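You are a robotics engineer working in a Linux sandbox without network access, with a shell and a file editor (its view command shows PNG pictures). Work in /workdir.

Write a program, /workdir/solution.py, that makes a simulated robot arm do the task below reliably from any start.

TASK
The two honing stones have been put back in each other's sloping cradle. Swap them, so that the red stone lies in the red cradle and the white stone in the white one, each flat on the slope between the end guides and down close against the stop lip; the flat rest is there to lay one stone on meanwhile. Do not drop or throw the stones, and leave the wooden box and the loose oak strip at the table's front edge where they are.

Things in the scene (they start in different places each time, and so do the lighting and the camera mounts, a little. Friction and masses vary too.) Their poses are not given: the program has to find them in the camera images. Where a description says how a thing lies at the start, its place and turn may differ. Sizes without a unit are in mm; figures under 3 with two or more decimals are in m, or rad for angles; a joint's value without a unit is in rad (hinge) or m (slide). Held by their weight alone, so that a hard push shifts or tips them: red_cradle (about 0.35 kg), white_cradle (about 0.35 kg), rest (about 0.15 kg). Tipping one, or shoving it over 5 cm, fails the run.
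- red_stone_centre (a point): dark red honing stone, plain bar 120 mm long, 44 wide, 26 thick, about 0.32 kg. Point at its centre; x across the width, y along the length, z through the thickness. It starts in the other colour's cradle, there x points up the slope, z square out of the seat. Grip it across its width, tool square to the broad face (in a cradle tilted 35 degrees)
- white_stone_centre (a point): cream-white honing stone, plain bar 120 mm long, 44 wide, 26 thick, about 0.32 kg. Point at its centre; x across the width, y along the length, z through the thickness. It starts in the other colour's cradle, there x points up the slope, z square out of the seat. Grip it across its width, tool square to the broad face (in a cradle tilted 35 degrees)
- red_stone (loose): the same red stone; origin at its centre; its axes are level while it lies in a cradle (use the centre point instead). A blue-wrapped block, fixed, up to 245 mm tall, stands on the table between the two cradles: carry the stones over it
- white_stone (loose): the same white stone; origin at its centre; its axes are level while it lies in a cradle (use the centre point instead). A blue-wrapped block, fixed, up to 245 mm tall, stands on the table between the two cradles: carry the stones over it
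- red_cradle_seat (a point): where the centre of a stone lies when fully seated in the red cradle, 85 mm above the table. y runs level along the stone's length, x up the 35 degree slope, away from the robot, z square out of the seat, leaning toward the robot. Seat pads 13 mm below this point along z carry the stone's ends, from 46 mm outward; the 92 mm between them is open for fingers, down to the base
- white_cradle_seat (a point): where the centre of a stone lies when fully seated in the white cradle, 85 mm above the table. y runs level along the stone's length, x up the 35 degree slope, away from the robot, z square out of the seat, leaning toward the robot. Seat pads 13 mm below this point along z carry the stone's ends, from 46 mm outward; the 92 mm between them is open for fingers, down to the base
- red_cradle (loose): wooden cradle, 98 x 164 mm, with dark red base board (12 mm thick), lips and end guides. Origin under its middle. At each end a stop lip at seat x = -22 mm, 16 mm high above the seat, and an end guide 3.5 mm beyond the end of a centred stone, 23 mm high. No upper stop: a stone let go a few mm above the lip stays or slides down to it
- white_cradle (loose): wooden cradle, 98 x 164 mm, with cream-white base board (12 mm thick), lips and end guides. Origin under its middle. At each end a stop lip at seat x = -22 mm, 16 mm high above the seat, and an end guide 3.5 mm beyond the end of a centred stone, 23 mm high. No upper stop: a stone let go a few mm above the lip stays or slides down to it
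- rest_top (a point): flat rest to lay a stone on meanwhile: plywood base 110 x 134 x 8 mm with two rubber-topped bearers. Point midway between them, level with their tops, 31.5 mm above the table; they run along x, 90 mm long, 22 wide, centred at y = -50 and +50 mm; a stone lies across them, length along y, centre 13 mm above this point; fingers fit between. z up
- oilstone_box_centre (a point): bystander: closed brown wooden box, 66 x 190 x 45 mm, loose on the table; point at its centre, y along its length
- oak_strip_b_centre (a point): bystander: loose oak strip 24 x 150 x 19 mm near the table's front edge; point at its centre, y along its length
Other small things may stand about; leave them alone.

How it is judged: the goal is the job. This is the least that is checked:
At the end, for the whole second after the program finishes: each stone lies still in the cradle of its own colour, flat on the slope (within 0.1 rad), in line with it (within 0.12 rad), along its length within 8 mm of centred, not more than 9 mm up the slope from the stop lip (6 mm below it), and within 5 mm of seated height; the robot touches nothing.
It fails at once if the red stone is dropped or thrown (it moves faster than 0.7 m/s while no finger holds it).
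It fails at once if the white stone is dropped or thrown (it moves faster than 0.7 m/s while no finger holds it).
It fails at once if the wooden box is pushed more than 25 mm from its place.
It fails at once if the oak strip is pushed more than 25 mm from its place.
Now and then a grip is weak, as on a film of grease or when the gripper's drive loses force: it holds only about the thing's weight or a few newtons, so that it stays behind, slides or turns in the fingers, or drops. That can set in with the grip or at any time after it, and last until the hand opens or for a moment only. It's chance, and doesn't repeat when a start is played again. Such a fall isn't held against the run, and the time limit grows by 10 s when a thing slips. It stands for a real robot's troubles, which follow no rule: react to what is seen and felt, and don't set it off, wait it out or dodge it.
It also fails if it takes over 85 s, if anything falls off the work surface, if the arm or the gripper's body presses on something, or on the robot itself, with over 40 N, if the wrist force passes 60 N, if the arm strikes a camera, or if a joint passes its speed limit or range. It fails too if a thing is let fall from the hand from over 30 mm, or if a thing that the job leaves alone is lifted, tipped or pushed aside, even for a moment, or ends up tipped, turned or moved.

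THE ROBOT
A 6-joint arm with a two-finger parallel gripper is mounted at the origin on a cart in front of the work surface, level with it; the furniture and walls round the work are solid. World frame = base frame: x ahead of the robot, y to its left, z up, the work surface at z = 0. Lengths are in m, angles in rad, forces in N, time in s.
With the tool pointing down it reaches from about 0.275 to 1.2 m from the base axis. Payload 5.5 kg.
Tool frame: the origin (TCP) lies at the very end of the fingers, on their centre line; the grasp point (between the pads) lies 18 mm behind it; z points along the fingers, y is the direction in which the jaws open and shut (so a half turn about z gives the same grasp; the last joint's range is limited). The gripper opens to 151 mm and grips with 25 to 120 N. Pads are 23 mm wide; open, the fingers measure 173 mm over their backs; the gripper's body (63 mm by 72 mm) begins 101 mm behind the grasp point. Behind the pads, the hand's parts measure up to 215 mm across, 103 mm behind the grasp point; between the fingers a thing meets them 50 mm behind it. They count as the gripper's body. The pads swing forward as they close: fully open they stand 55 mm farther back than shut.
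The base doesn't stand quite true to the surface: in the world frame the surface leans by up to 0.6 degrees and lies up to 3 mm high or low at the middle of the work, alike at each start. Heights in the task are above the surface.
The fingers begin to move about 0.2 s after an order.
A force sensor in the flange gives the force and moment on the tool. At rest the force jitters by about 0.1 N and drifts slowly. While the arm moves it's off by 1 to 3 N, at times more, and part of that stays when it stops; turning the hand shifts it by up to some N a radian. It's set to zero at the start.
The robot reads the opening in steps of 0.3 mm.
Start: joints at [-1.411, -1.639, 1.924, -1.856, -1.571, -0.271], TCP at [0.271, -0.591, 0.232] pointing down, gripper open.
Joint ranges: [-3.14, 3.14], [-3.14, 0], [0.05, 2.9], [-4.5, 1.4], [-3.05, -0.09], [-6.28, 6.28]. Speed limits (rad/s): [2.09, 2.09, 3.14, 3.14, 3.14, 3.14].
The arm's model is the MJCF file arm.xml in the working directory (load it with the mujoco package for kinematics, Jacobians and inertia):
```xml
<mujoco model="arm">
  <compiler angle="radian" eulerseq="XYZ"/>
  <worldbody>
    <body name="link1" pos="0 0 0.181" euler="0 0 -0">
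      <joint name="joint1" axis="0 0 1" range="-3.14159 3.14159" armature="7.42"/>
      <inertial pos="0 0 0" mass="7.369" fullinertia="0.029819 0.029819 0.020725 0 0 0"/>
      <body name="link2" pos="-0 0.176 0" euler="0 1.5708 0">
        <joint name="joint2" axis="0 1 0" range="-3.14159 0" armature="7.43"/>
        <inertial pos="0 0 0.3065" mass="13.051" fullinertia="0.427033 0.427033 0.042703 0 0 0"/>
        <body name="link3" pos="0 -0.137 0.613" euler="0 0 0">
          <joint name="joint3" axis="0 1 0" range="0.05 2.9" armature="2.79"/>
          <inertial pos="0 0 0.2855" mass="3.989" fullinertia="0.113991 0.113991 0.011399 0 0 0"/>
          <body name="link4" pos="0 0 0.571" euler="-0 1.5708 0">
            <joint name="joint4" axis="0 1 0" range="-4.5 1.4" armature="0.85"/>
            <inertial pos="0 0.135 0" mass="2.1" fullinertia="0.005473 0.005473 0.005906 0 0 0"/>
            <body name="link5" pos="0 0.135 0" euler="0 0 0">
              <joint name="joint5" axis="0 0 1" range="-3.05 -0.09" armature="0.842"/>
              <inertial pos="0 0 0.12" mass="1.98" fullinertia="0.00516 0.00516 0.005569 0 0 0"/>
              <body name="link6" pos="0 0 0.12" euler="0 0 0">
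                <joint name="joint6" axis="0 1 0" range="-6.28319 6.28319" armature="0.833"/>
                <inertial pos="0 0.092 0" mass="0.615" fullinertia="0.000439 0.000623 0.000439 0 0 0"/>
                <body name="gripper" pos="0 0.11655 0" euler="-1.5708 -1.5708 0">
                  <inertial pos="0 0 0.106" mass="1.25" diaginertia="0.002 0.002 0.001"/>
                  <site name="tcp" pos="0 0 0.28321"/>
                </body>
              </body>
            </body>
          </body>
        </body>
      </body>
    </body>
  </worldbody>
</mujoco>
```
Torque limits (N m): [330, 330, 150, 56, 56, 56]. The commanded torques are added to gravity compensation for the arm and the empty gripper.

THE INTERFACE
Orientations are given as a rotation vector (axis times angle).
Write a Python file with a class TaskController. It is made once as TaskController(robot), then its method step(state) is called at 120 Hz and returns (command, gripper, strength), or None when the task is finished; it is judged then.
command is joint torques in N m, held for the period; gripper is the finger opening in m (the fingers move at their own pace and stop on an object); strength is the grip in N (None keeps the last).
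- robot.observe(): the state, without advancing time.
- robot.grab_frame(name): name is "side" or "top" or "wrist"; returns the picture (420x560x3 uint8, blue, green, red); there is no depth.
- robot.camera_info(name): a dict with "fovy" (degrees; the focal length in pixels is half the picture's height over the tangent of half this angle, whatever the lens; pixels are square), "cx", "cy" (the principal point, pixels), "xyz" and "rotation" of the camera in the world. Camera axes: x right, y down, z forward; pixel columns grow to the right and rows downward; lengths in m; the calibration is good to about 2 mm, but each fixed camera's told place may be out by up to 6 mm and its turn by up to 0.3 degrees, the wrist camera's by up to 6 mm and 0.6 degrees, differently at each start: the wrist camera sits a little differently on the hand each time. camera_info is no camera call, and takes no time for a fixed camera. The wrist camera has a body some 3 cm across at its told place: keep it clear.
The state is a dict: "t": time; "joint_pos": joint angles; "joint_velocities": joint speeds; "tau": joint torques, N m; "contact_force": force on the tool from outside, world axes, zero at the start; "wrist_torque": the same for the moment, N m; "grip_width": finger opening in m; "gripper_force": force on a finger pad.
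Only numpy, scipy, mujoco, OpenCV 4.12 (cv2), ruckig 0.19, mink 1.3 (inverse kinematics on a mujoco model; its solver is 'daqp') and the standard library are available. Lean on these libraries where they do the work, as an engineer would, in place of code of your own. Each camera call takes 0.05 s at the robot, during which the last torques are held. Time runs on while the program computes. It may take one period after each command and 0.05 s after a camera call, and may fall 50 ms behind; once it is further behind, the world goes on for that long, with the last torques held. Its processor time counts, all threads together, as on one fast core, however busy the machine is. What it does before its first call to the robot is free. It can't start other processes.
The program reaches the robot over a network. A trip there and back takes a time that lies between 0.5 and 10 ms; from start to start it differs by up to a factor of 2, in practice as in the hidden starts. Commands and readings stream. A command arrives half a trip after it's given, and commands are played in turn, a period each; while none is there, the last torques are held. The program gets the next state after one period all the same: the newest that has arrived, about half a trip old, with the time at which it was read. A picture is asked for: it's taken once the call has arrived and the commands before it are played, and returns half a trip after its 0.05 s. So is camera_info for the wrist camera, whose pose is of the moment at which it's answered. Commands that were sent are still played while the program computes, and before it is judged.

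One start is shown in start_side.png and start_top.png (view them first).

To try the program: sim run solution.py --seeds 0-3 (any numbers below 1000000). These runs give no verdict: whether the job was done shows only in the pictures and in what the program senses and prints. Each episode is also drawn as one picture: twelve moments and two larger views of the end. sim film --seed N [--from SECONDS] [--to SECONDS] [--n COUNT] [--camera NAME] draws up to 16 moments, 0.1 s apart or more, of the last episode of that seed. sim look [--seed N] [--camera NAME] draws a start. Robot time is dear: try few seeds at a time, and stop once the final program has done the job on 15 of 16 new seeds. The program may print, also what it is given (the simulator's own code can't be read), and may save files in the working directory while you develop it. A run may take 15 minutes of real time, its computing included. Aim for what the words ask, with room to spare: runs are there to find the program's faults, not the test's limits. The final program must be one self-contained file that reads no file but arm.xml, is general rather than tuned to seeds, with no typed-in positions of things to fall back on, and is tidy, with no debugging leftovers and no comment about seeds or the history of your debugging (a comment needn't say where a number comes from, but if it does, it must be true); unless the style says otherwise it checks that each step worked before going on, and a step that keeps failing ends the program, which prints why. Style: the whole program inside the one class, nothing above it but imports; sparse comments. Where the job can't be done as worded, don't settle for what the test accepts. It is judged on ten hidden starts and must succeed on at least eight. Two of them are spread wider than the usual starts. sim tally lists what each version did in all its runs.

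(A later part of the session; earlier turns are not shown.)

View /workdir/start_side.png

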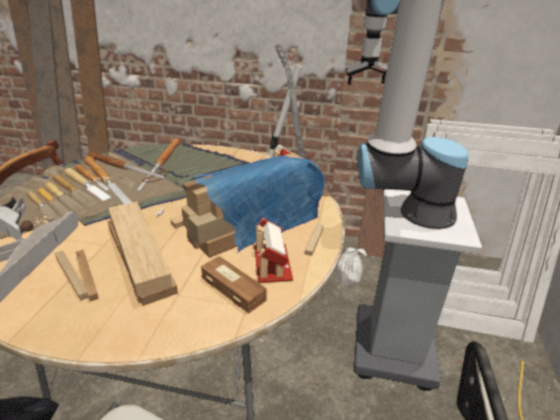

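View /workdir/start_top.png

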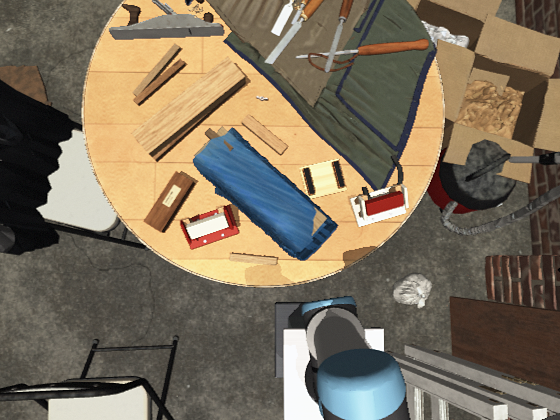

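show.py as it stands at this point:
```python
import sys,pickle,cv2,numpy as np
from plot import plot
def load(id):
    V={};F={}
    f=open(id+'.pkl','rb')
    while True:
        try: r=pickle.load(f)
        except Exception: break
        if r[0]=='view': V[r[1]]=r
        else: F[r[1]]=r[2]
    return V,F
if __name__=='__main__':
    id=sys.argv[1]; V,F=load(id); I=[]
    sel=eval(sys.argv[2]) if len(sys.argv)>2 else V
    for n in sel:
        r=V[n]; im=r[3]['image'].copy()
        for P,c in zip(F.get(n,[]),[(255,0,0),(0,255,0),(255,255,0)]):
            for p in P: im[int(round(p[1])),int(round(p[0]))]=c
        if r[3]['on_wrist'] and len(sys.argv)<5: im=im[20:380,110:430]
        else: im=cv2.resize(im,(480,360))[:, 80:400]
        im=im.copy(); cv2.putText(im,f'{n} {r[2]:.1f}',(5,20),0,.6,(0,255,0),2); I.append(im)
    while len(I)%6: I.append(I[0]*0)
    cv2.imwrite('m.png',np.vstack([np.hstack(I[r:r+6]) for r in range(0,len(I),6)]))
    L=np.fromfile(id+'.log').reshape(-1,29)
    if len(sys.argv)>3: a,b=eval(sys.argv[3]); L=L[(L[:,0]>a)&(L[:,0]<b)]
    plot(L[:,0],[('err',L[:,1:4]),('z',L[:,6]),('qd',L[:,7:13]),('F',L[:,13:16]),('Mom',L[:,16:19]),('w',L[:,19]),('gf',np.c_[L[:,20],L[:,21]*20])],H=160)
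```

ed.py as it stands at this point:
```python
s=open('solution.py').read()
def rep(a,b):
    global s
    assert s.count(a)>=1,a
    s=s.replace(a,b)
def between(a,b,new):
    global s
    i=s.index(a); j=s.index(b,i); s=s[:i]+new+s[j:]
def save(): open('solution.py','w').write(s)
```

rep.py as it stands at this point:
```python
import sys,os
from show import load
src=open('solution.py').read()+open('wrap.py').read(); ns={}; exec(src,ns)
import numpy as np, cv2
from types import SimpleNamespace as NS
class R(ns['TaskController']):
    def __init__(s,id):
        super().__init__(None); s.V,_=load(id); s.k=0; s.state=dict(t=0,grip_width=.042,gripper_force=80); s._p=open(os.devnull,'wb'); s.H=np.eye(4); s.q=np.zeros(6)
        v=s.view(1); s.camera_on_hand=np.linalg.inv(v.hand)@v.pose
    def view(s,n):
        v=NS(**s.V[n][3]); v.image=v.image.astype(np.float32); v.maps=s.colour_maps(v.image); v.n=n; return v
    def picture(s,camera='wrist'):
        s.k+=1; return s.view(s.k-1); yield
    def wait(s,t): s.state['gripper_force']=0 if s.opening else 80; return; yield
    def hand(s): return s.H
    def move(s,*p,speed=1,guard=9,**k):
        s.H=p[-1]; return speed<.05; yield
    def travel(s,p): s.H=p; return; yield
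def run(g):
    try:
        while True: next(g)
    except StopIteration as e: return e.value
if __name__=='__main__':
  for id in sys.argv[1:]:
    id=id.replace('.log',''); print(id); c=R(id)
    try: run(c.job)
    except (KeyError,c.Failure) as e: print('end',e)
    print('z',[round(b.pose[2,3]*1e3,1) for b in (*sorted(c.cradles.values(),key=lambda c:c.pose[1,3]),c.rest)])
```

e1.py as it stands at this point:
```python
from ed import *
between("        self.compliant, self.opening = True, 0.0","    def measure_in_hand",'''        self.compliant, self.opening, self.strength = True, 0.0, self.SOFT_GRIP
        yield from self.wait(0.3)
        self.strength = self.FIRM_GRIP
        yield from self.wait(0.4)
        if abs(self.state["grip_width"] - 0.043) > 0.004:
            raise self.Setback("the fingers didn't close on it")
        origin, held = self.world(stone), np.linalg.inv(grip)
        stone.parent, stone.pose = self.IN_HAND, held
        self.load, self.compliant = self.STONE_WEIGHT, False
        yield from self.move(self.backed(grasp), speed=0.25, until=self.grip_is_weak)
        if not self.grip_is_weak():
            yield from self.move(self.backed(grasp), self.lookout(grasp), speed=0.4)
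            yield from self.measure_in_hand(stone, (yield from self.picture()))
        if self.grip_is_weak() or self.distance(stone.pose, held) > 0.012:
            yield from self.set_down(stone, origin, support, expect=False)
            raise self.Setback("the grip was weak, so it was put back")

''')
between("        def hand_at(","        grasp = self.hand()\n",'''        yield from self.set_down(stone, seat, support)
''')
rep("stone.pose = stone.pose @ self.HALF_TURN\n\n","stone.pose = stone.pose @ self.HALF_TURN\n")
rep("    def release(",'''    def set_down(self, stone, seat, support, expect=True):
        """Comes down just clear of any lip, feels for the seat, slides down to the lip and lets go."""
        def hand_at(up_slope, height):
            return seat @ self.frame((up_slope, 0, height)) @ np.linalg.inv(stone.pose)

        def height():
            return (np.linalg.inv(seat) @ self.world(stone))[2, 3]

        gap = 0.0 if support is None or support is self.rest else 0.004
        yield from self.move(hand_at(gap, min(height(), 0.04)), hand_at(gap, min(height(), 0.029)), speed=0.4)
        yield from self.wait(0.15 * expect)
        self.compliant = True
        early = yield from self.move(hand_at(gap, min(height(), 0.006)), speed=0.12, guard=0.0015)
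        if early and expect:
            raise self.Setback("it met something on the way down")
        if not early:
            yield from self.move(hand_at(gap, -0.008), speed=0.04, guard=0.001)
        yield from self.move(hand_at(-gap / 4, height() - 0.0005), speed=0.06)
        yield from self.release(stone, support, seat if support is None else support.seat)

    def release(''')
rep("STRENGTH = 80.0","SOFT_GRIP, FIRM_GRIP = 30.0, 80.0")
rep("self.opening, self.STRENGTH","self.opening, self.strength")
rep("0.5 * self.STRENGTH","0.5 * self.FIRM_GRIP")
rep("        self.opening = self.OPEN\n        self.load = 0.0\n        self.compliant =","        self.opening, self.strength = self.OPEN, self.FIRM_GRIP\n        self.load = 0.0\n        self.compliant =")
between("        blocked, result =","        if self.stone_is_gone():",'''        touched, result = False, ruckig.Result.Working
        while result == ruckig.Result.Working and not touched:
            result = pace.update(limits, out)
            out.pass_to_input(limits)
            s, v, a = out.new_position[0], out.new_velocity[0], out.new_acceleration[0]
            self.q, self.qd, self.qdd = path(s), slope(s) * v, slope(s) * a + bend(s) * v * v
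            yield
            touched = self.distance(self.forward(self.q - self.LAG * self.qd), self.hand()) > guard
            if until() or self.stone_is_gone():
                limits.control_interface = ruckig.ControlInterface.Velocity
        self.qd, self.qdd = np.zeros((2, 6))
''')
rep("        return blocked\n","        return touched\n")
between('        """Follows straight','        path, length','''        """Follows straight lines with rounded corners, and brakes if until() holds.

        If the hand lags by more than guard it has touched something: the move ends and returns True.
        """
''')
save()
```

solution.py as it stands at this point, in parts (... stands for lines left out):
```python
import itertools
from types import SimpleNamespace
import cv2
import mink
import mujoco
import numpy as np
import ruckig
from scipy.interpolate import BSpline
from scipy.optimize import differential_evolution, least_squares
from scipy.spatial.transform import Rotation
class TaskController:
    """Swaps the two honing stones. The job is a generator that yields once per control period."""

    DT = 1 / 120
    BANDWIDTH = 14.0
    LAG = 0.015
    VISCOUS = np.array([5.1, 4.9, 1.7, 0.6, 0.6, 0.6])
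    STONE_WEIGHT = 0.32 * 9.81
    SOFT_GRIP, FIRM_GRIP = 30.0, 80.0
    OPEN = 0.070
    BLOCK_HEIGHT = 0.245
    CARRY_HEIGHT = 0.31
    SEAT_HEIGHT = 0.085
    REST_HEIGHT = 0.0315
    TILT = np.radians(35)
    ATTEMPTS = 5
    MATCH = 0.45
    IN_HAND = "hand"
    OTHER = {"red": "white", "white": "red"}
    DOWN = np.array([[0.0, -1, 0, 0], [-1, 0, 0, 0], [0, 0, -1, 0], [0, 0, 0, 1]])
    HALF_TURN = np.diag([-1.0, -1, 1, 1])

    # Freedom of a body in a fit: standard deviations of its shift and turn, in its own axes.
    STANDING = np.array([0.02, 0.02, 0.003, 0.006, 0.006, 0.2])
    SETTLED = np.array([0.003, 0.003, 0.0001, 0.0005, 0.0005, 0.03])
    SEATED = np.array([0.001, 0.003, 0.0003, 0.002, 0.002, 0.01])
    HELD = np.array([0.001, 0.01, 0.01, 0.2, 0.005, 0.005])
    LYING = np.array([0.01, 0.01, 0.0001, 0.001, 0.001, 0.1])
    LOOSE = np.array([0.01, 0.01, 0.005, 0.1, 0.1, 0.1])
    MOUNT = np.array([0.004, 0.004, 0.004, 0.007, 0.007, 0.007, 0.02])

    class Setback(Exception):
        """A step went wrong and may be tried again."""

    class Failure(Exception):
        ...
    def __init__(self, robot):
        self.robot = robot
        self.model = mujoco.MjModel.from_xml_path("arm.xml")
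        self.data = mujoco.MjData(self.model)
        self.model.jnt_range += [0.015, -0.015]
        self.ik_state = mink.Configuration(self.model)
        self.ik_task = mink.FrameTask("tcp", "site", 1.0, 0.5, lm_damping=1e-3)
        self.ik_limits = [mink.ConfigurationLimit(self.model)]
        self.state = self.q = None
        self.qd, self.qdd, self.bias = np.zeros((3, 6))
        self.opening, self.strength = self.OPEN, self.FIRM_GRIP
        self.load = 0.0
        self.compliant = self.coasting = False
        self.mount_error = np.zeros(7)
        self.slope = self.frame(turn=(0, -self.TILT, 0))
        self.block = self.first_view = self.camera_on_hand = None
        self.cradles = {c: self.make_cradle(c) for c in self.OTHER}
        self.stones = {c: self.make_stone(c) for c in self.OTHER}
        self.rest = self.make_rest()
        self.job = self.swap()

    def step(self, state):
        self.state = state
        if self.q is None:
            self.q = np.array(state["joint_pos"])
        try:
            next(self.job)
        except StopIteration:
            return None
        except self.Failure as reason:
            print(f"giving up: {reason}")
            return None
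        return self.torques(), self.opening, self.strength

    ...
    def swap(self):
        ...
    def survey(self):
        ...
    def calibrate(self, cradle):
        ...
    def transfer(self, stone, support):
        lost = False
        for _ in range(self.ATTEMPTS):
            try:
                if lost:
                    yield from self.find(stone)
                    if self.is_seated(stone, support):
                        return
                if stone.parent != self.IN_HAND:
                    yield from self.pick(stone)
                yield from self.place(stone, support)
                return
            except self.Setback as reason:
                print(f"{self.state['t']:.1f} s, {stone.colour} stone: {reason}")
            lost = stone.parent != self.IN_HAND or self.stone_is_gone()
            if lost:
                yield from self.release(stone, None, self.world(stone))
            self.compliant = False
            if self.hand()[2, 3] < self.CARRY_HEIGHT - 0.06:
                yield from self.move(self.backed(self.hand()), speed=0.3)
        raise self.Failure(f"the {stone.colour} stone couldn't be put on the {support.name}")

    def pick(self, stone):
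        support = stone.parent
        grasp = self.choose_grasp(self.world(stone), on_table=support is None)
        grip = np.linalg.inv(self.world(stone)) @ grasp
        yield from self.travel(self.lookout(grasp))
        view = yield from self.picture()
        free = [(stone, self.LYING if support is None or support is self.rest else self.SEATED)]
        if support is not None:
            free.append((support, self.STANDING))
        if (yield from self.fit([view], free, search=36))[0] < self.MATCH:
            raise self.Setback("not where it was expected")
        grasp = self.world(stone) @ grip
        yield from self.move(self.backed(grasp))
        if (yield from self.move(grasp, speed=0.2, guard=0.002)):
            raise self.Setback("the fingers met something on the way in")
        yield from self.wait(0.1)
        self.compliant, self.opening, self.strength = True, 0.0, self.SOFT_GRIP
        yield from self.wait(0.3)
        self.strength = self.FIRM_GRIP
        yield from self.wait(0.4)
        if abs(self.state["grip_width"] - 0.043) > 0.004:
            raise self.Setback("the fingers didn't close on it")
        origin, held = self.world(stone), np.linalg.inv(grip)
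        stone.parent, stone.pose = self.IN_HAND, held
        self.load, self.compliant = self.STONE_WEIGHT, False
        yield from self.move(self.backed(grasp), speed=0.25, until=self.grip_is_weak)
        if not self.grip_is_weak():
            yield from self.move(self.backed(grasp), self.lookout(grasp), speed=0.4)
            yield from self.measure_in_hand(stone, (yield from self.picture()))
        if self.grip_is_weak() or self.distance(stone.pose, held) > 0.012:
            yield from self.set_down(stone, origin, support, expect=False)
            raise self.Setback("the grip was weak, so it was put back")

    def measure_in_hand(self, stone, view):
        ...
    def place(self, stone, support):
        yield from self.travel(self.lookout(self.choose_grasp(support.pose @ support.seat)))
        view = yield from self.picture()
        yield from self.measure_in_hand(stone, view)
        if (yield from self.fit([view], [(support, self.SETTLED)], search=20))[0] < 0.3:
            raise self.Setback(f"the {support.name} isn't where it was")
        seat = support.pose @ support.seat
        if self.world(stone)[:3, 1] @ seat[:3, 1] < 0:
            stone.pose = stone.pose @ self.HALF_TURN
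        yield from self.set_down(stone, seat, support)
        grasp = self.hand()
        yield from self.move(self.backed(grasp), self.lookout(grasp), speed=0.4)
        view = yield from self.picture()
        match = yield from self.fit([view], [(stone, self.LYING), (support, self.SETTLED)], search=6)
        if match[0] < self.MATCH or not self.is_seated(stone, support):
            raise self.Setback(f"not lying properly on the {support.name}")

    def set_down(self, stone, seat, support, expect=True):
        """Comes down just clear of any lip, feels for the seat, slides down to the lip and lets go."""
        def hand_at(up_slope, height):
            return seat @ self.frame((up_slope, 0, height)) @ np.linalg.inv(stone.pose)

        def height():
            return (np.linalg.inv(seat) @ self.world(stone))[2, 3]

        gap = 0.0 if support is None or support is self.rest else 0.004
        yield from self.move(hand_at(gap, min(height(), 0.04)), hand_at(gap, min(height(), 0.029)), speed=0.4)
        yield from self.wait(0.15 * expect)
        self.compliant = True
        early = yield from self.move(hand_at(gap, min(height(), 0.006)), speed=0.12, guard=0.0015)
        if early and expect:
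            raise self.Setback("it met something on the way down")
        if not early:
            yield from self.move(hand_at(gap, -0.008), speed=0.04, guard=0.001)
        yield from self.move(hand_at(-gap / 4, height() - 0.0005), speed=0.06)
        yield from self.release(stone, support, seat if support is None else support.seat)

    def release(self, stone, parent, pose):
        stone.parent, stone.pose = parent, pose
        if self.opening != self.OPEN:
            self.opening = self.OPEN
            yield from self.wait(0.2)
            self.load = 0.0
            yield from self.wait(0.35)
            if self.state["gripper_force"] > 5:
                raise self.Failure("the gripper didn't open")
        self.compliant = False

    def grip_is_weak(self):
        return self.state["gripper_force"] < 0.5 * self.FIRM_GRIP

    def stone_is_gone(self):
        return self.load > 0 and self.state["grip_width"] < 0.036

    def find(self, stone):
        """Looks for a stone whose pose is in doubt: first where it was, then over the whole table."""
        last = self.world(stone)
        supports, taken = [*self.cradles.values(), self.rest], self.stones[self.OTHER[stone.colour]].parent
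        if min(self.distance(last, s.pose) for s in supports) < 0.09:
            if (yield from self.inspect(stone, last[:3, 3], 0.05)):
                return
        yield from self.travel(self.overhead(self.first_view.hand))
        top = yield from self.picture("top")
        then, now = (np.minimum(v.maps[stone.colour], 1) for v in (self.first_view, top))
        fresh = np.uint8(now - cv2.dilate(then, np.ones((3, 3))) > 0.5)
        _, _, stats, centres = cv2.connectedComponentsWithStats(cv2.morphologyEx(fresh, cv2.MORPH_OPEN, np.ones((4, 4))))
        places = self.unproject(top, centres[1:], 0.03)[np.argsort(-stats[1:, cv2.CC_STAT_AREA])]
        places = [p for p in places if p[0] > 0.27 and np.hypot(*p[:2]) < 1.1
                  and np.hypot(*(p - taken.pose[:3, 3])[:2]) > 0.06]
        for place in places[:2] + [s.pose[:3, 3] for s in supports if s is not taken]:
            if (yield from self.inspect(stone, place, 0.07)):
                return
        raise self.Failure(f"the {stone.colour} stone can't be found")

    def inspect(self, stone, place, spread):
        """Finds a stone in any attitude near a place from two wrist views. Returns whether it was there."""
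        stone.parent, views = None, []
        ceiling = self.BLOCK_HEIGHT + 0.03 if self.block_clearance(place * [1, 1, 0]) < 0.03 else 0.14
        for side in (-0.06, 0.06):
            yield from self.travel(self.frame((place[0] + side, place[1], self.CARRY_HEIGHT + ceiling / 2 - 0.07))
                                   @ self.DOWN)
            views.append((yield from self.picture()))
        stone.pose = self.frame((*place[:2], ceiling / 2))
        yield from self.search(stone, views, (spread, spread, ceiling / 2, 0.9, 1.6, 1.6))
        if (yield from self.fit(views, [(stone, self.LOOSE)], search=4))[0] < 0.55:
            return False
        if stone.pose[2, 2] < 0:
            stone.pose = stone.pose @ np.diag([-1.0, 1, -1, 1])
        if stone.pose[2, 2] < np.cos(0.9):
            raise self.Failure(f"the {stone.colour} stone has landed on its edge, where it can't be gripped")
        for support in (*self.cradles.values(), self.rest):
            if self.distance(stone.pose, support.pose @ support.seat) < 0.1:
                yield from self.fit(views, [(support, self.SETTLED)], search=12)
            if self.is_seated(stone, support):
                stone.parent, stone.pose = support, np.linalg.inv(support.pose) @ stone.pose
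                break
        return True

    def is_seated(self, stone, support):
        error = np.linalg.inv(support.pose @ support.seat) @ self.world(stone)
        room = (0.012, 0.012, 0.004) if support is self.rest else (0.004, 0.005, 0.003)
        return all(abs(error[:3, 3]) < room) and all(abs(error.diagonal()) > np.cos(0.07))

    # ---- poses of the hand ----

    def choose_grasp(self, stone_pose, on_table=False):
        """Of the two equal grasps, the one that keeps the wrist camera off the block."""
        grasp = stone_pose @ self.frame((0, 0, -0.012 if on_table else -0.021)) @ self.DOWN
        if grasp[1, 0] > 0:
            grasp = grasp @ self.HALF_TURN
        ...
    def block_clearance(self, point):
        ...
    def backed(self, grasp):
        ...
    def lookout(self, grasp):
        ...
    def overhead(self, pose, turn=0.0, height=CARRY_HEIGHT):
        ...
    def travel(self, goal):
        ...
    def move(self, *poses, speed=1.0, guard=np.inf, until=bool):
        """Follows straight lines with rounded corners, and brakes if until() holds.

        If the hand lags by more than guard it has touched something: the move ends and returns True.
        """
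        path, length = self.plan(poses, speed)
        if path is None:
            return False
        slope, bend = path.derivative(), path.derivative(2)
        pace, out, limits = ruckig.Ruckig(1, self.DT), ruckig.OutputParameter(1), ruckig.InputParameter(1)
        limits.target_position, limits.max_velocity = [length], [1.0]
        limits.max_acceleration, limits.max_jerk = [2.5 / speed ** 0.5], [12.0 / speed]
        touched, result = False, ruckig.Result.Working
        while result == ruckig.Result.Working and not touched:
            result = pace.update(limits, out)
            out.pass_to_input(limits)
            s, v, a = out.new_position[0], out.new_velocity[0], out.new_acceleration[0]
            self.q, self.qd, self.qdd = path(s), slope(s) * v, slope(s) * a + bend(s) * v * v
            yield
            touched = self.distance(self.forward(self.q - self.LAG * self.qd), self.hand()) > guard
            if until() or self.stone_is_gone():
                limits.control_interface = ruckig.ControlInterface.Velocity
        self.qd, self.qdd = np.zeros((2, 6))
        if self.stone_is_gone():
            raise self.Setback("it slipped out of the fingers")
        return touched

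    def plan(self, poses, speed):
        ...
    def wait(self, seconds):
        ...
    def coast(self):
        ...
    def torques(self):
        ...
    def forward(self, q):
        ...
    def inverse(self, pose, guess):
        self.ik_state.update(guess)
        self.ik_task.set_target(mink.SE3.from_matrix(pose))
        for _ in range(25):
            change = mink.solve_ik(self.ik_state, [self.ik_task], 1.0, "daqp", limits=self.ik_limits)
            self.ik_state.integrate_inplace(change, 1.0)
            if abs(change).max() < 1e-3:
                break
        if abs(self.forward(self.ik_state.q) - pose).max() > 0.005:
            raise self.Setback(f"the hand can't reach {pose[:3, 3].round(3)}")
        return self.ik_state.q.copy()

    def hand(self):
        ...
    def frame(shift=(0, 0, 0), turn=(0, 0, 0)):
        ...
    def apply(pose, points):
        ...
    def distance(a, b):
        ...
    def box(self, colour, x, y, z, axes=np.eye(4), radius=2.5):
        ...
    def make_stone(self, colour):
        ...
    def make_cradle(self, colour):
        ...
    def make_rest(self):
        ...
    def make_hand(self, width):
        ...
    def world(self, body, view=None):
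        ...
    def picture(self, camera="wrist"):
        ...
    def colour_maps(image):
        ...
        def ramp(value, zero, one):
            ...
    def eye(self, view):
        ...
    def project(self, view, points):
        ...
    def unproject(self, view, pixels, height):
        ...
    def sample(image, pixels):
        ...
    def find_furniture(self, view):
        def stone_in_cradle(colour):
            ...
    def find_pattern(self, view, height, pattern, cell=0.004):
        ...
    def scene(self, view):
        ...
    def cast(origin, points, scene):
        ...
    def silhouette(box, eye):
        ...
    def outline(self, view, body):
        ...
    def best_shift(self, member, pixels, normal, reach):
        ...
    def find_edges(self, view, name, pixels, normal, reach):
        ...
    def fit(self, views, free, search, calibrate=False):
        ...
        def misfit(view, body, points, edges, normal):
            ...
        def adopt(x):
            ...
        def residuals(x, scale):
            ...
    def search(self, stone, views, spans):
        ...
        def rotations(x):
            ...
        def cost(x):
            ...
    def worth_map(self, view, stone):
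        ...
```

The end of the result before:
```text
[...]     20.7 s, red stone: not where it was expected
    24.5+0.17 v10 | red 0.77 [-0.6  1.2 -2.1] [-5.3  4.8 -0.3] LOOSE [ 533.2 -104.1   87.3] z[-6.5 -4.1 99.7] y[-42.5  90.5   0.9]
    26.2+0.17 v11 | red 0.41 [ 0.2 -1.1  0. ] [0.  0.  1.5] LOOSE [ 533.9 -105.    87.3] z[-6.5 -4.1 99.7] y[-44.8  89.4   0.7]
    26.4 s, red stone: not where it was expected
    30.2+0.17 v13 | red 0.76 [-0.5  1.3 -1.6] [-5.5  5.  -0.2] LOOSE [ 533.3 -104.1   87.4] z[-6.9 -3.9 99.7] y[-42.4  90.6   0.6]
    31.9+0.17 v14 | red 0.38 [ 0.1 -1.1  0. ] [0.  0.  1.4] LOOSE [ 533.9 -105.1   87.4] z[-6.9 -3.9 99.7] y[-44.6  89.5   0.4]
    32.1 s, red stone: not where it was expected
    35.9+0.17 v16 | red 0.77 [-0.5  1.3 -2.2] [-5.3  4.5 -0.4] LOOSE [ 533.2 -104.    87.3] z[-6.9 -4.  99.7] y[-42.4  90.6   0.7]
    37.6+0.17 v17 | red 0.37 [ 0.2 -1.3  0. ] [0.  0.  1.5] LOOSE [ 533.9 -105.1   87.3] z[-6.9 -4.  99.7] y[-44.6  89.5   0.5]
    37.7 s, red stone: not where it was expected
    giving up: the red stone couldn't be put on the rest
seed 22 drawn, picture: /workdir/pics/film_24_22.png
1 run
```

```bash
cd /workdir; python show.py d/r22745_19878 "range(11,20)" "0,99" x; cp m.png a.png;  python show.py d/r22798_19629 "range(15,20)" "0,99" x; cp m.png b.png; python show.py d/r22854_19606 "range(5,11)" "11.5,15.5"; python -c "
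import cv2,numpy as np
cv2.imwrite('m.png',np.vstack([cv2.imread(f) for f in ('a.png','b.png','m.png')]))"; sim film --seed 20 --from 30.7 --to 32.2 --n 8 --camera side;  sim film --seed 21 --from 45.6 --to 47 --n 8 --camera side
```

View /workdir/m.png

View /workdir/m2.png

```text
picture: /workdir/pics/part_2_20.png
picture: /workdir/pics/part_3_21.png
```

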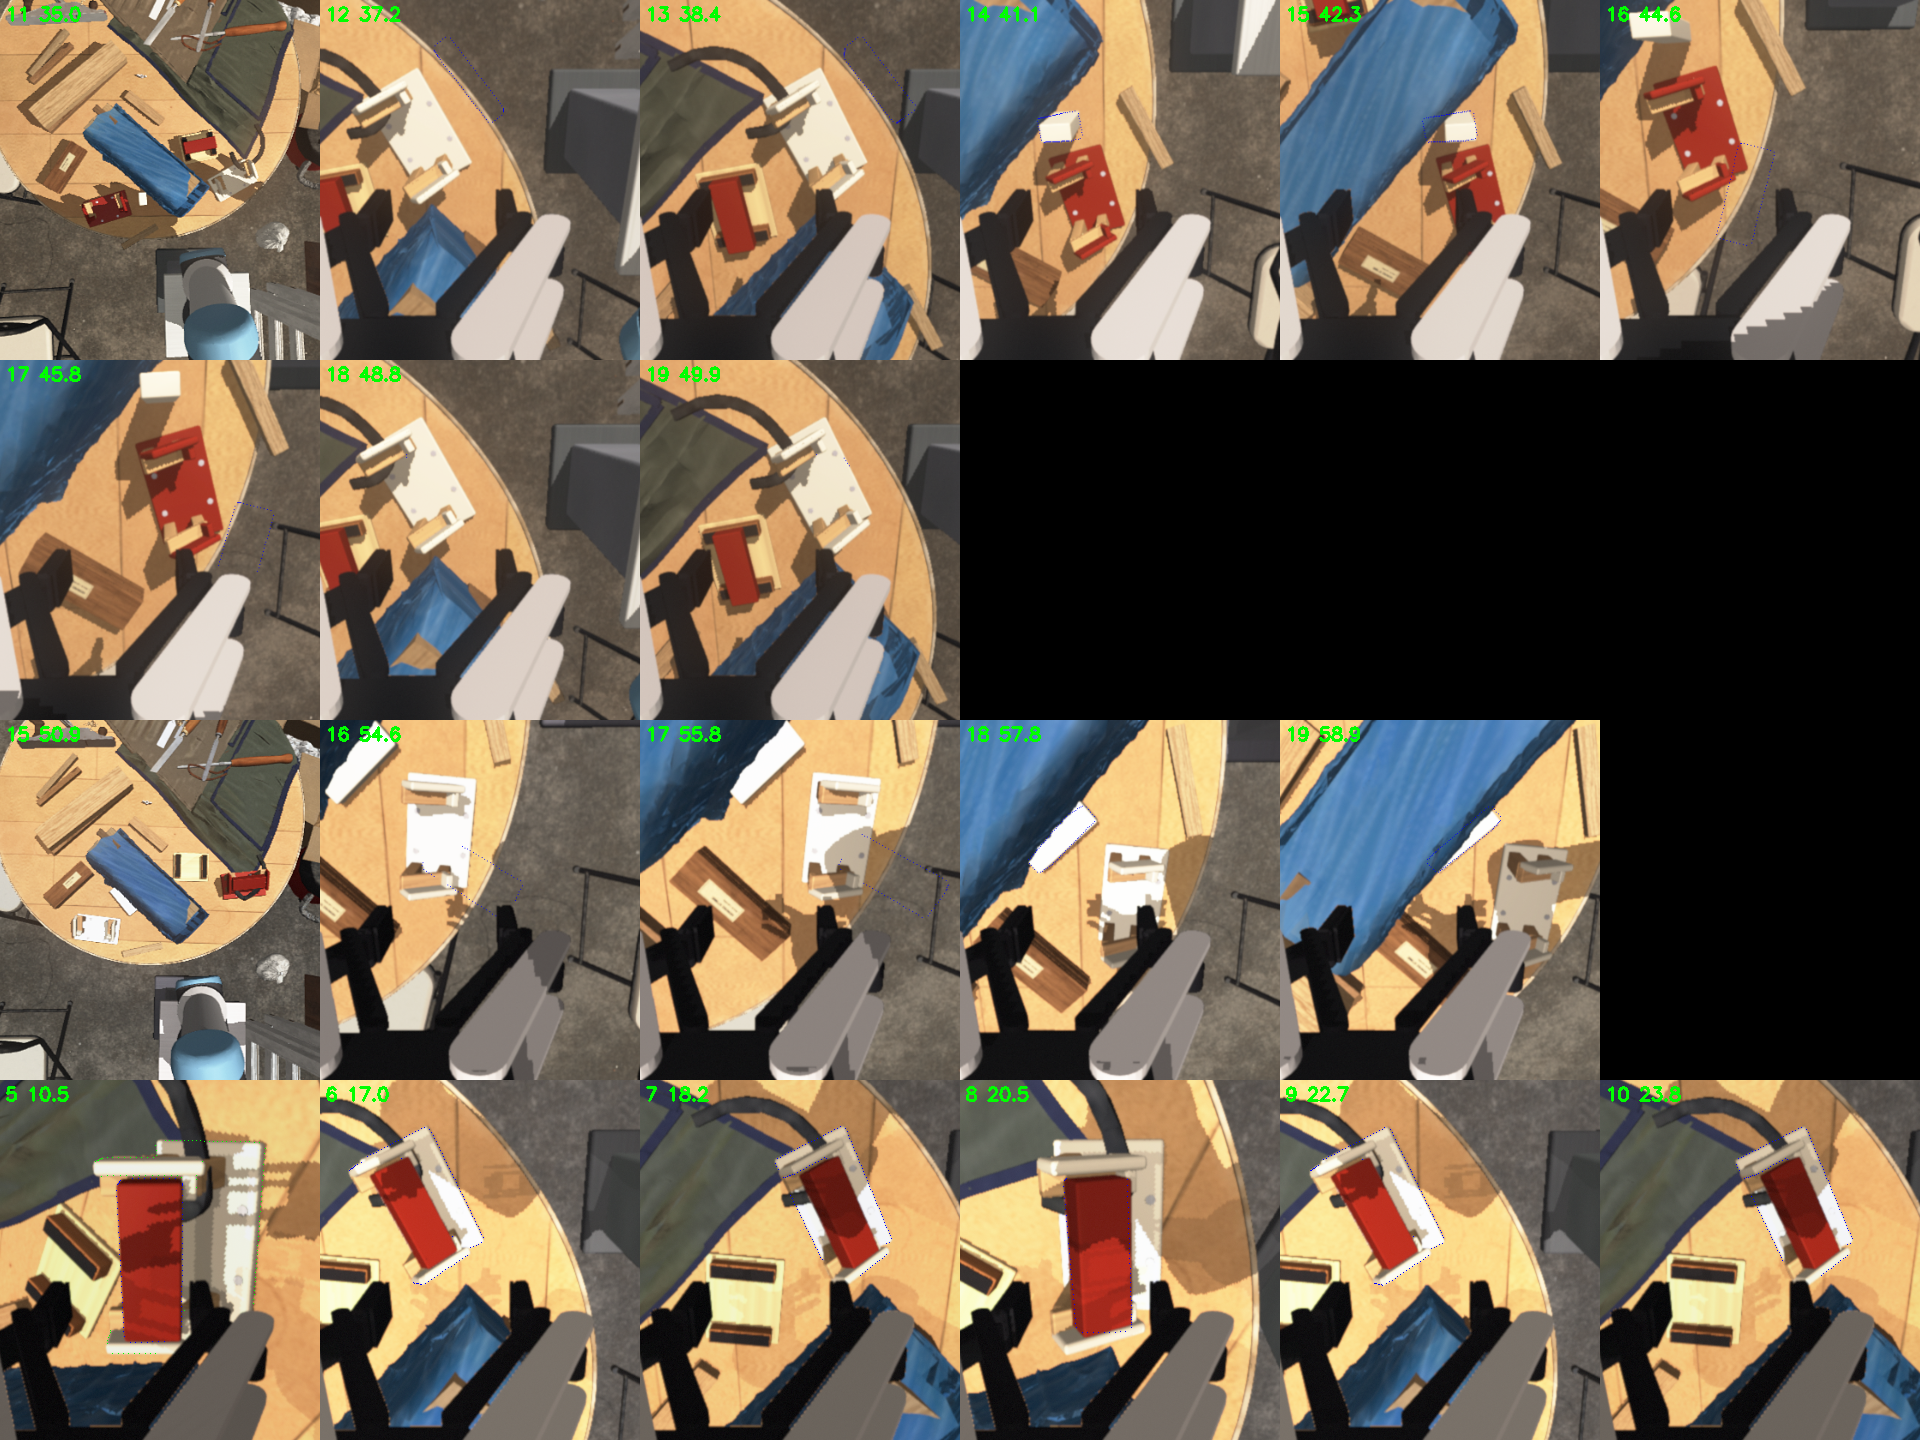

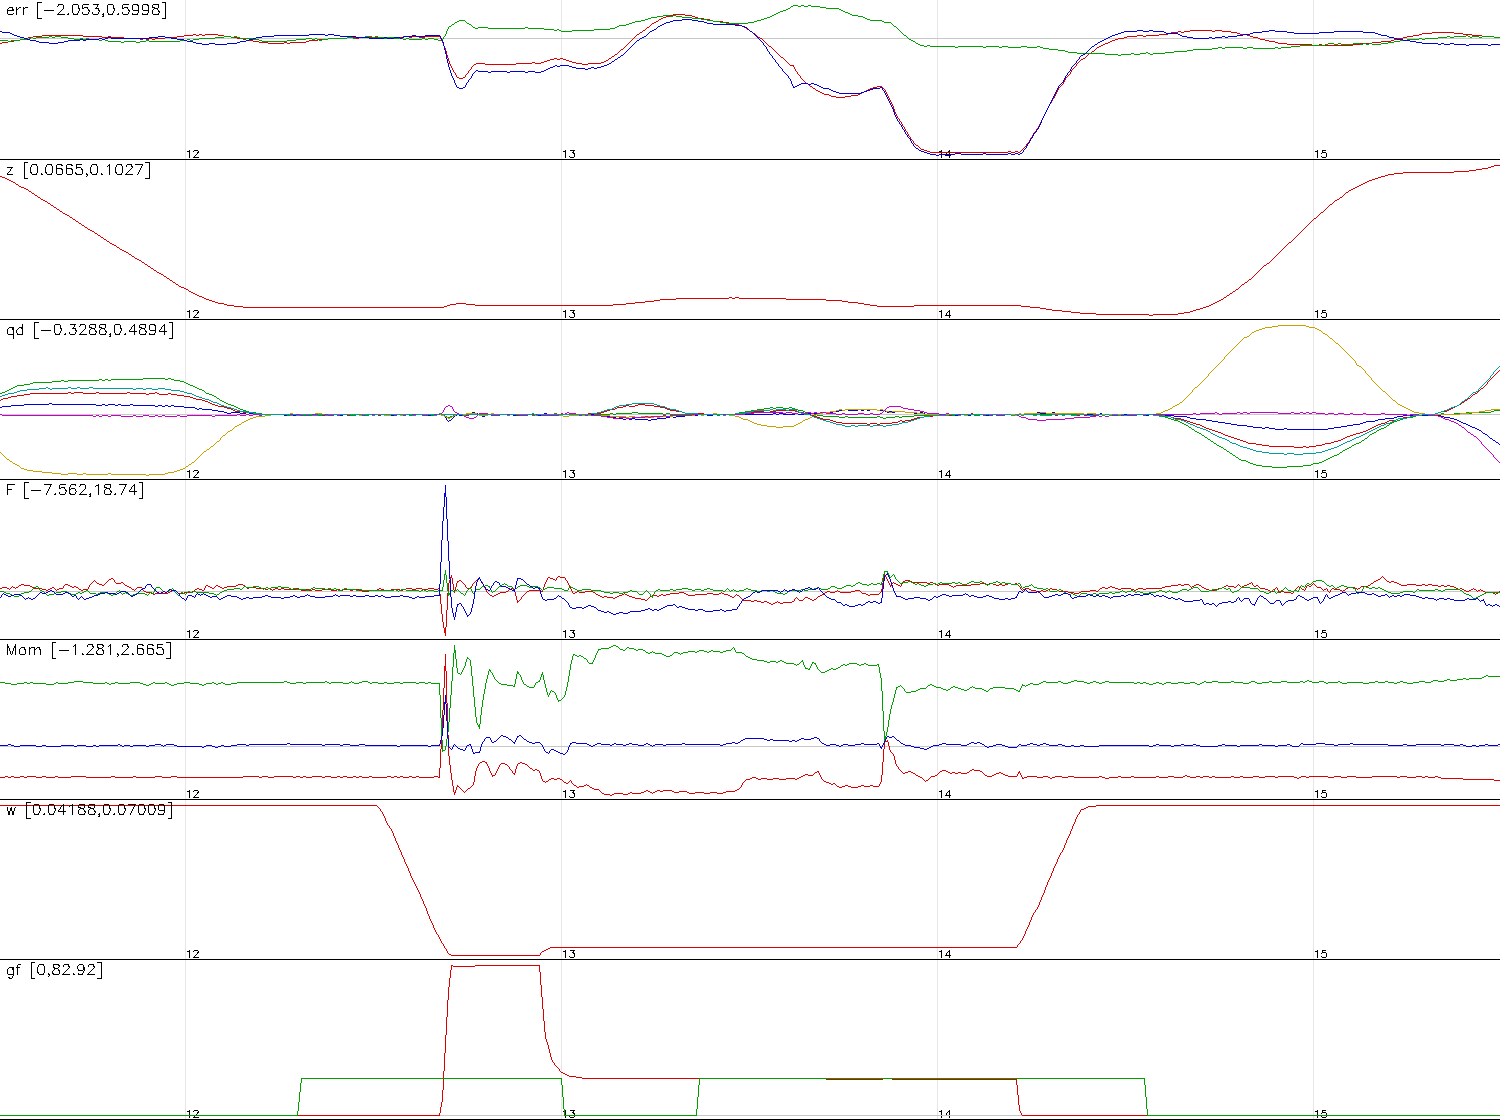

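```bash
cd /workdir; cat > e2.py <<'E'
from ed import *
rep("SOFT_GRIP, FIRM_GRIP = 30.0, 80.0","STRENGTH = 80.0")
rep("self.opening, self.strength = self.OPEN, self.FIRM_GRIP","self.opening = self.OPEN")
rep("self.opening, self.strength\n","self.opening, self.STRENGTH\n")
rep("self.FIRM_GRIP\n        yield from self.wait(0.4)","XX")
between("        self.compliant, self.opening, self.strength =","        if abs(self.state[","        self.compliant, self.opening = True, 0.0\n        yield from self.wait(0.6)\n")
rep("self.FIRM_GRIP","self.STRENGTH")
rep('''                if stone.parent != self.IN_HAND:
                    yield from self.pick(stone)
''','''                lost = False
                if stone.parent != self.IN_HAND and not (yield from self.pick(stone)):
                    print(f"{self.state['t']:.1f} s, {stone.colour} stone: put back for a fresh grip")
                    continue
''')
rep('''    def pick(self, stone):
''','''    def pick(self, stone):
        """Returns False if the grip was too weak to carry the stone and it was put back."""
''')
rep('''            raise self.Setback("the grip was weak, so it was put back")
''','''            return False
        return True
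''')
rep('''        grasp = self.hand()
        yield from self.move(self.backed(grasp), self.lookout(grasp), speed=0.4)
''','')
rep('''seat if support is None else support.seat)
''','''seat if support is None else support.seat)
        grasp = self.hand()
        yield from self.move(self.backed(grasp), self.lookout(grasp), speed=0.4)
''')
between("    def find(self","    def is_seated",'''    def find(self, stone):
        """Looks for a stone whose pose is in doubt: first where it was, then over the whole table."""
        last, taken = self.world(stone), self.stones[self.OTHER[stone.colour]].parent
        supports = [s for s in (*self.cradles.values(), self.rest) if s is not taken]
        if last[2, 3] < 0.18 and (yield from self.inspect(stone, last[:3, 3], supports)):
            return
        yield from self.travel(self.overhead(self.first_view.hand))
        top = yield from self.picture("top")
        then, now = (np.minimum(v.maps[stone.colour], 1) for v in (self.first_view, top))
        fresh = (now - cv2.dilate(then, np.ones((3, 3))) > 0.5) & (self.worth_map(top, stone) > 0.3)
        centres = cv2.connectedComponentsWithStats(cv2.morphologyEx(np.uint8(fresh), cv2.MORPH_OPEN, np.ones((4, 4))))[3]
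        blobs = [p for p in self.unproject(top, centres[1:], 0.03) if np.hypot(*(p - last[:3, 3])[:2]) < 0.45]
        for places in blobs, [s.pose[:3, 3] for s in supports]:
            for place in sorted(places, key=lambda p: np.hypot(*(p - last[:3, 3])[:2]))[:2]:
                if np.hypot(*place[:2]) > 0.36 and (yield from self.inspect(stone, place, supports)):
                    return
        raise self.Failure(f"the {stone.colour} stone can't be found")

    def inspect(self, stone, place, supports):
        """Finds a stone in any attitude near a place from two wrist views. Returns whether it was there."""
        ceiling = self.BLOCK_HEIGHT + 0.03 if self.block_clearance(place * [1, 1, 0]) < 0.03 else 0.14
        middle, views = self.frame((*place[:2], ceiling / 2)), []
        for lean in (-0.25, 0.25):
            yield from self.travel(self.frame((place[0] + 0.22 * lean, place[1], self.CARRY_HEIGHT), (0, lean, 0))
                                   @ self.DOWN)
            views.append((yield from self.picture()))
        stone.parent, stone.pose = None, middle
        nearby = [s for s in supports if self.distance(s.pose, middle) < 0.15]
        for support in nearby:
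            yield from self.fit(views, [(support, self.SETTLED)], search=16)
        stone.pose = middle
        yield from self.search(stone, views, (0.06, 0.06, ceiling / 2, 1.6, 1.6, 1.6))
        guesses = [stone.pose @ self.frame(turn=(0, roll, 0)) for roll in np.arange(6) * np.pi / 6]
        results = []
        for guess in guesses + [s.pose @ s.seat for s in nearby]:
            stone.pose = guess
            results.append(((yield from self.fit(views, [(stone, self.LOOSE)], search=4))[0], stone.pose))
        match, stone.pose = max(results, key=lambda result: result[0])
        if match < 0.6:
            stone.pose = middle
            return False
        if stone.pose[2, 2] < 0:
            stone.pose = stone.pose @ np.diag([-1.0, 1, -1, 1])
        if stone.pose[2, 2] < np.cos(0.9):
            raise self.Failure(f"the {stone.colour} stone has landed on an edge or end, where it can't be gripped")
        for support in nearby:
            if self.is_seated(stone, support):
                stone.parent, stone.pose = support, np.linalg.inv(support.pose) @ stone.pose
        return True

''')
rep("LOOSE = np.array([0.01, 0.01, 0.005, 0.1, 0.1, 0.1])","LOOSE = np.array([0.01, 0.01, 0.01, 0.2, 0.2, 0.2])")
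rep('"site", 1.0, 0.5, lm_damping=1e-3','"site", 1.0, 0.03, lm_damping=1.0')
between("        if abs(self.forward(self.ik_state.q)","            raise",'''        reached = self.forward(self.ik_state.q)
        if self.distance(reached, pose) > 0.002 or abs(reached - pose).max() > 0.2:
''')
save()
E
python e2.py
cat > reach.py <<'E'
import solution, numpy as np, time
c=solution.TaskController(None); q0=np.array([-1.411,-1.639,1.924,-1.856,-1.571,-.271])
def seg(a,b,n=12): return np.linspace(a,b,n)
def selfc(q):
    T=c.forward(q); X=c.data.xpos.copy(); R3=c.data.xmat[2].reshape(3,3)
    up=seg(X[2],X[2]+R3[:,2]*.613,30); sh=np.vstack([seg(X[1],X[2]*[1.3,1.3,1]),seg([0,0,0],X[1]+[0,0,.03])])
    wr=np.vstack([seg(X[4],X[5]),seg(X[5],X[6]),seg(X[6],X[7]),seg(X[7],T[:3,3])])
    d=lambda A,B:np.linalg.norm(A[:,None]-B,axis=2).min()
    return min(d(wr,up)-.055-.05,d(wr,sh)-.08-.05)
for p in [(.42,-.02),(.44,-.04),(.46,-.03),(.48,-.08),(.5,-.04),(.7,-.15),(.38,.33),(.4,.45)]:
  row=''
  for yaw in (-10,-3,5,15,30,45):
    g=c.frame((*p,.085),(0,0,np.radians(yaw)))@c.slope@c.frame((0,0,-.021))@c.DOWN
    try:
        c.q=c.inverse(c.overhead(g),c.inverse(c.overhead(c.forward(q0)),q0)); t=time.time()
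        path,L=c.plan([c.lookout(g),c.backed(g),g],1); t=time.time()-t; s=np.linspace(0,L,60); Q=path(s)
        e=[np.degrees(abs(c.forward(c.inverse(T,Q[-1]))-T).max()) for T in (c.lookout(g),c.backed(g),g)]
        row+=' | %2.0f %2.0f %2.0f c%3.0f a%2.0f %3.0fms'%(*e,min(map(selfc,Q))*1e3,abs(path.derivative(2)(s)).max(),t*1e3)
    except c.Setback: row+=' | '+'fail'.ljust(23)
  print(p,row)
E
python reach.py
cat > t2.py <<'E'
from rep import *
for id,col,k,place in [('d/r22854_19606','red',6,(.53,-.10,.08)),('d/r22638_19858','red',10,(.44,.4,.08)),('d/r22745_19878','white',14,(.44,.26,.03)),('d/r22798_19629','white',18,(.52,.31,.03))]:
    c=R(id)
    try: run(c.survey()); near=min(c.cradles.values(),key=lambda b:c.distance(b.pose,c.rest.pose)); run(c.calibrate(near))
    except KeyError: pass
    c.k=k; print('----',id)
    try: print(run(c.inspect(c.stones[col],np.array(place),[*c.cradles.values()])),c.stones[col].parent is not None)
    except c.Failure as e: print(e)
E
python t2.py | grep -v "v[234] \|mount" | sed 's/\[.*\] LOOSE/LOOSE/'
```

```text
(0.42, -0.02)  |  0  0  0 c  5 a14   4ms |  1  0  0 c-15 a14   4ms |  0  0  0 c-20 a18   4ms |  0  0  0 c  1 a13   4ms |  0  0  0 c 41 a10   4ms |  0  0  0 c 80 a13   3ms
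(0.44, -0.04)  |  0  0  0 c  9 a12   4ms |  0  0  0 c 18 a12   4ms |  0  0  0 c 33 a16   4ms |  0  0  0 c 49 a12   4ms |  0  0  0 c 83 a 8   4ms |  0  0  0 c117 a13   3ms
(0.46, -0.03)  |  0  0  0 c 18 a14   3ms |  0  0  0 c 22 a15   3ms |  0  0  0 c 34 a15   4ms |  0  0  0 c 56 a10   3ms |  0  0  0 c101 a11   3ms |  0  0  0 c141 a12   3ms
(0.48, -0.08)  |  0  0  0 c 36 a 9   3ms |  0  0  0 c 43 a 8   3ms |  0  0  0 c 57 a 8   3ms |  0  0  0 c 83 a12   3ms |  0  0  0 c134 a 8   3ms |  0  0  0 c188 a11   3ms
(0.5, -0.04)  |  0  0  0 c 48 a12   3ms |  0  0  0 c 49 a10   3ms |  0  0  0 c 58 a 8   4ms |  0  0  0 c 79 a 9   3ms |  0  0  0 c125 a 9   3ms |  0  0  0 c182 a13   3ms
(0.7, -0.15)  |  0  0  0 c249 a 5   3ms |  0  0  0 c252 a 6   3ms |  0  0  0 c260 a 5   3ms |  0  0  0 c277 a 6   3ms |  0  0  0 c310 a11   3ms |  0  0  0 c349 a10   3ms
(0.38, 0.33)  |  0  0  0 c161 a 7   3ms |  0  0  0 c136 a 6   3ms |  0  0  0 c110 a 4   3ms |  0  0  0 c 82 a 5   3ms |  0  0  0 c 54 a 9   3ms |  0  0  0 c 52 a 9   3ms
(0.4, 0.45)  |  0  0  0 c270 a 6   3ms |  0  0  0 c250 a 6   3ms |  0  0  0 c225 a 4   3ms |  0  0  0 c195 a 4   3ms |  0  0  0 c158 a 6   3ms |  0  0  0 c141 a 7   3ms
---- d/r22854_19606
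0.0+0.00 v7 | white cradle 0.81 [ 2.1 -0.7  0. ] [ 0. -0.  0.]
0.0+0.00 v7 | red 0.78 LOOSE [ 533.2 -104.2   87.7] z[-6.6 -3.4 99.7] y[-42.2  90.7   0.2]
0.0+0.00 v7 | red 0.88 LOOSE [ 534.4 -103.6   84.6] z[41.9 19.3 88.7] y[-42.5  90.5   0.4]
0.0+0.00 v7 | red 0.89 LOOSE [ 534.4 -103.7   84.8] z[43.5 20.3 87.7] y[-42.4  90.6   0.1]
0.0+0.00 v7 | red 0.45 LOOSE [ 535.2 -102.3   83.4] z[ 80.4  46.8 -36.7] y[-45.5  88.1  12.8]
0.0+0.00 v7 | red 0.97 LOOSE [ 533.7 -103.5   85. ] z[ 58.6  30.4 -75.1] y[-42.5  90.5   3.4]
0.0+0.00 v7 | red 0.99 LOOSE [ 534.1 -103.5   85.2] z[ 43.5  22.4 -87.2] y[-42.8  90.3   1.8]
0.0+0.00 v7 | red 0.99 LOOSE [ 534.1 -103.4   85.2] z[-43.3 -22.2  87.4] y[-42.8  90.4   1.7]
True False
---- d/r22638_19858
0.0+0.00 v11 | white cradle 0.89 [10.3  2.5  0. ] [ 0.  -0.  -1.7]
0.0+0.00 v11 | red 1.00 LOOSE [438.2 397.6  91.2] z[-6.1 -1.2 99.8] y[-37.5  92.7  -1.1]
0.0+0.00 v11 | red 0.71 LOOSE [439.2 398.   89.5] z[48.  16.  86.2] y[-38.5  92.2   4.3]
0.0+0.00 v11 | red 0.70 LOOSE [439.2 398.   89.7] z[49.1 16.4 85.6] y[-38.5  92.2   4.4]
0.0+0.00 v11 | red 0.57 LOOSE [446.8 400.6  84.8] z[92.5 37.3  7. ] y[-37.4  92.8   0.3]
0.0+0.00 v11 | red 0.87 LOOSE [437.6 397.1  93.4] z[ 75.   32.4 -57.7] y[-37.6  92.6   3.2]
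0.0+0.00 v11 | red 0.76 LOOSE [439.1 398.1  89.8] z[ 38.2  20.9 -90. ] y[-38.5  92.2   5.1]
0.0+0.00 v11 | red 0.79 LOOSE [439.2 398.1  89.5] z[-38.7 -20.4  89.9] y[-38.4  92.2   4.4]
True False
---- d/r22745_19878
0.0+0.00 v15 | red cradle 0.94 [ 6.8 18.8  0. ] [ 0.  -0.  -2.9]
0.0+0.00 v15 | white 0.92 LOOSE [433.6 230.7  65.1] z[  5.8 -99.8  -1.1] y[  1.1  -1.1 100. ]
0.0+0.00 v15 | white 0.92 LOOSE [433.6 230.7  65.2] z[  6.4 -99.8  -1.2] y[  1.2  -1.1 100. ]
0.0+0.00 v15 | white 0.64 LOOSE [432.2 233.7  68.1] z[ 83.3 -53.  -15.8] y[  9.2 -14.9  98.5]
0.0+0.00 v15 | white 0.37 LOOSE [440.6 237.9  75.8] z[99.9  3.9  1.1] y[ -1.1  -1.5 100. ]
0.0+0.00 v15 | white 0.49 LOOSE [430.  227.3  69.3] z[76.  64.4 -9.2] y[ 8.3  4.4 99.6]
0.0+0.00 v15 | white 0.92 LOOSE [433.6 230.7  65.2] z[-5.5 99.8  1. ] y[  1.1  -1.  100. ]
0.0+0.00 v15 | white 0.05 LOOSE [395.9 366.8  86.3] z[-56.3  -6.   82.4] y[-13.1  99.1  -1.7]
the white stone has landed on an edge or end, where it can't be gripped
---- d/r22798_19629
0.0+0.00 v19 | white cradle 0.11 [-4.7  5.3  0. ] [ 0.   0.  -0.5]
0.0+0.00 v19 | white 0.44 LOOSE [492.1 284.8  74. ] z[-67.2  73.8   6. ] y[ -6.7   2.  -99.8]
0.0+0.00 v19 | white 0.33 LOOSE [507.3 294.7  63.2] z[-51.   86.   -2.2] y[-33.1 -22.  -91.8]
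0.0+0.00 v19 | white 0.25 LOOSE [493.7 295.   72.6] z[ -2.8  98.8 -15.1] y[-11.9 -15.4 -98.1]
0.0+0.00 v19 | white 0.32 LOOSE [506.8 286.5  67.2] z[ 65.8  62.2 -42.4] y[-35.7 -23.8 -90.3]
0.0+0.00 v19 | white 0.31 LOOSE [486.8 287.3  76.2] z[ 77.1  61.5 -16.6] y[-11.1 -12.6 -98.6]
0.0+0.00 v19 | white 0.43 LOOSE [492.3 285.   72.9] z[ 67.5 -73.5  -6. ] y[ -6.9   1.9 -99.7]
0.0+0.00 v19 | white 0.00 LOOSE [430.3 400.2  85. ] z[-56.2 -11.5  81.9] y[-20.  98.   0.]
False False
```

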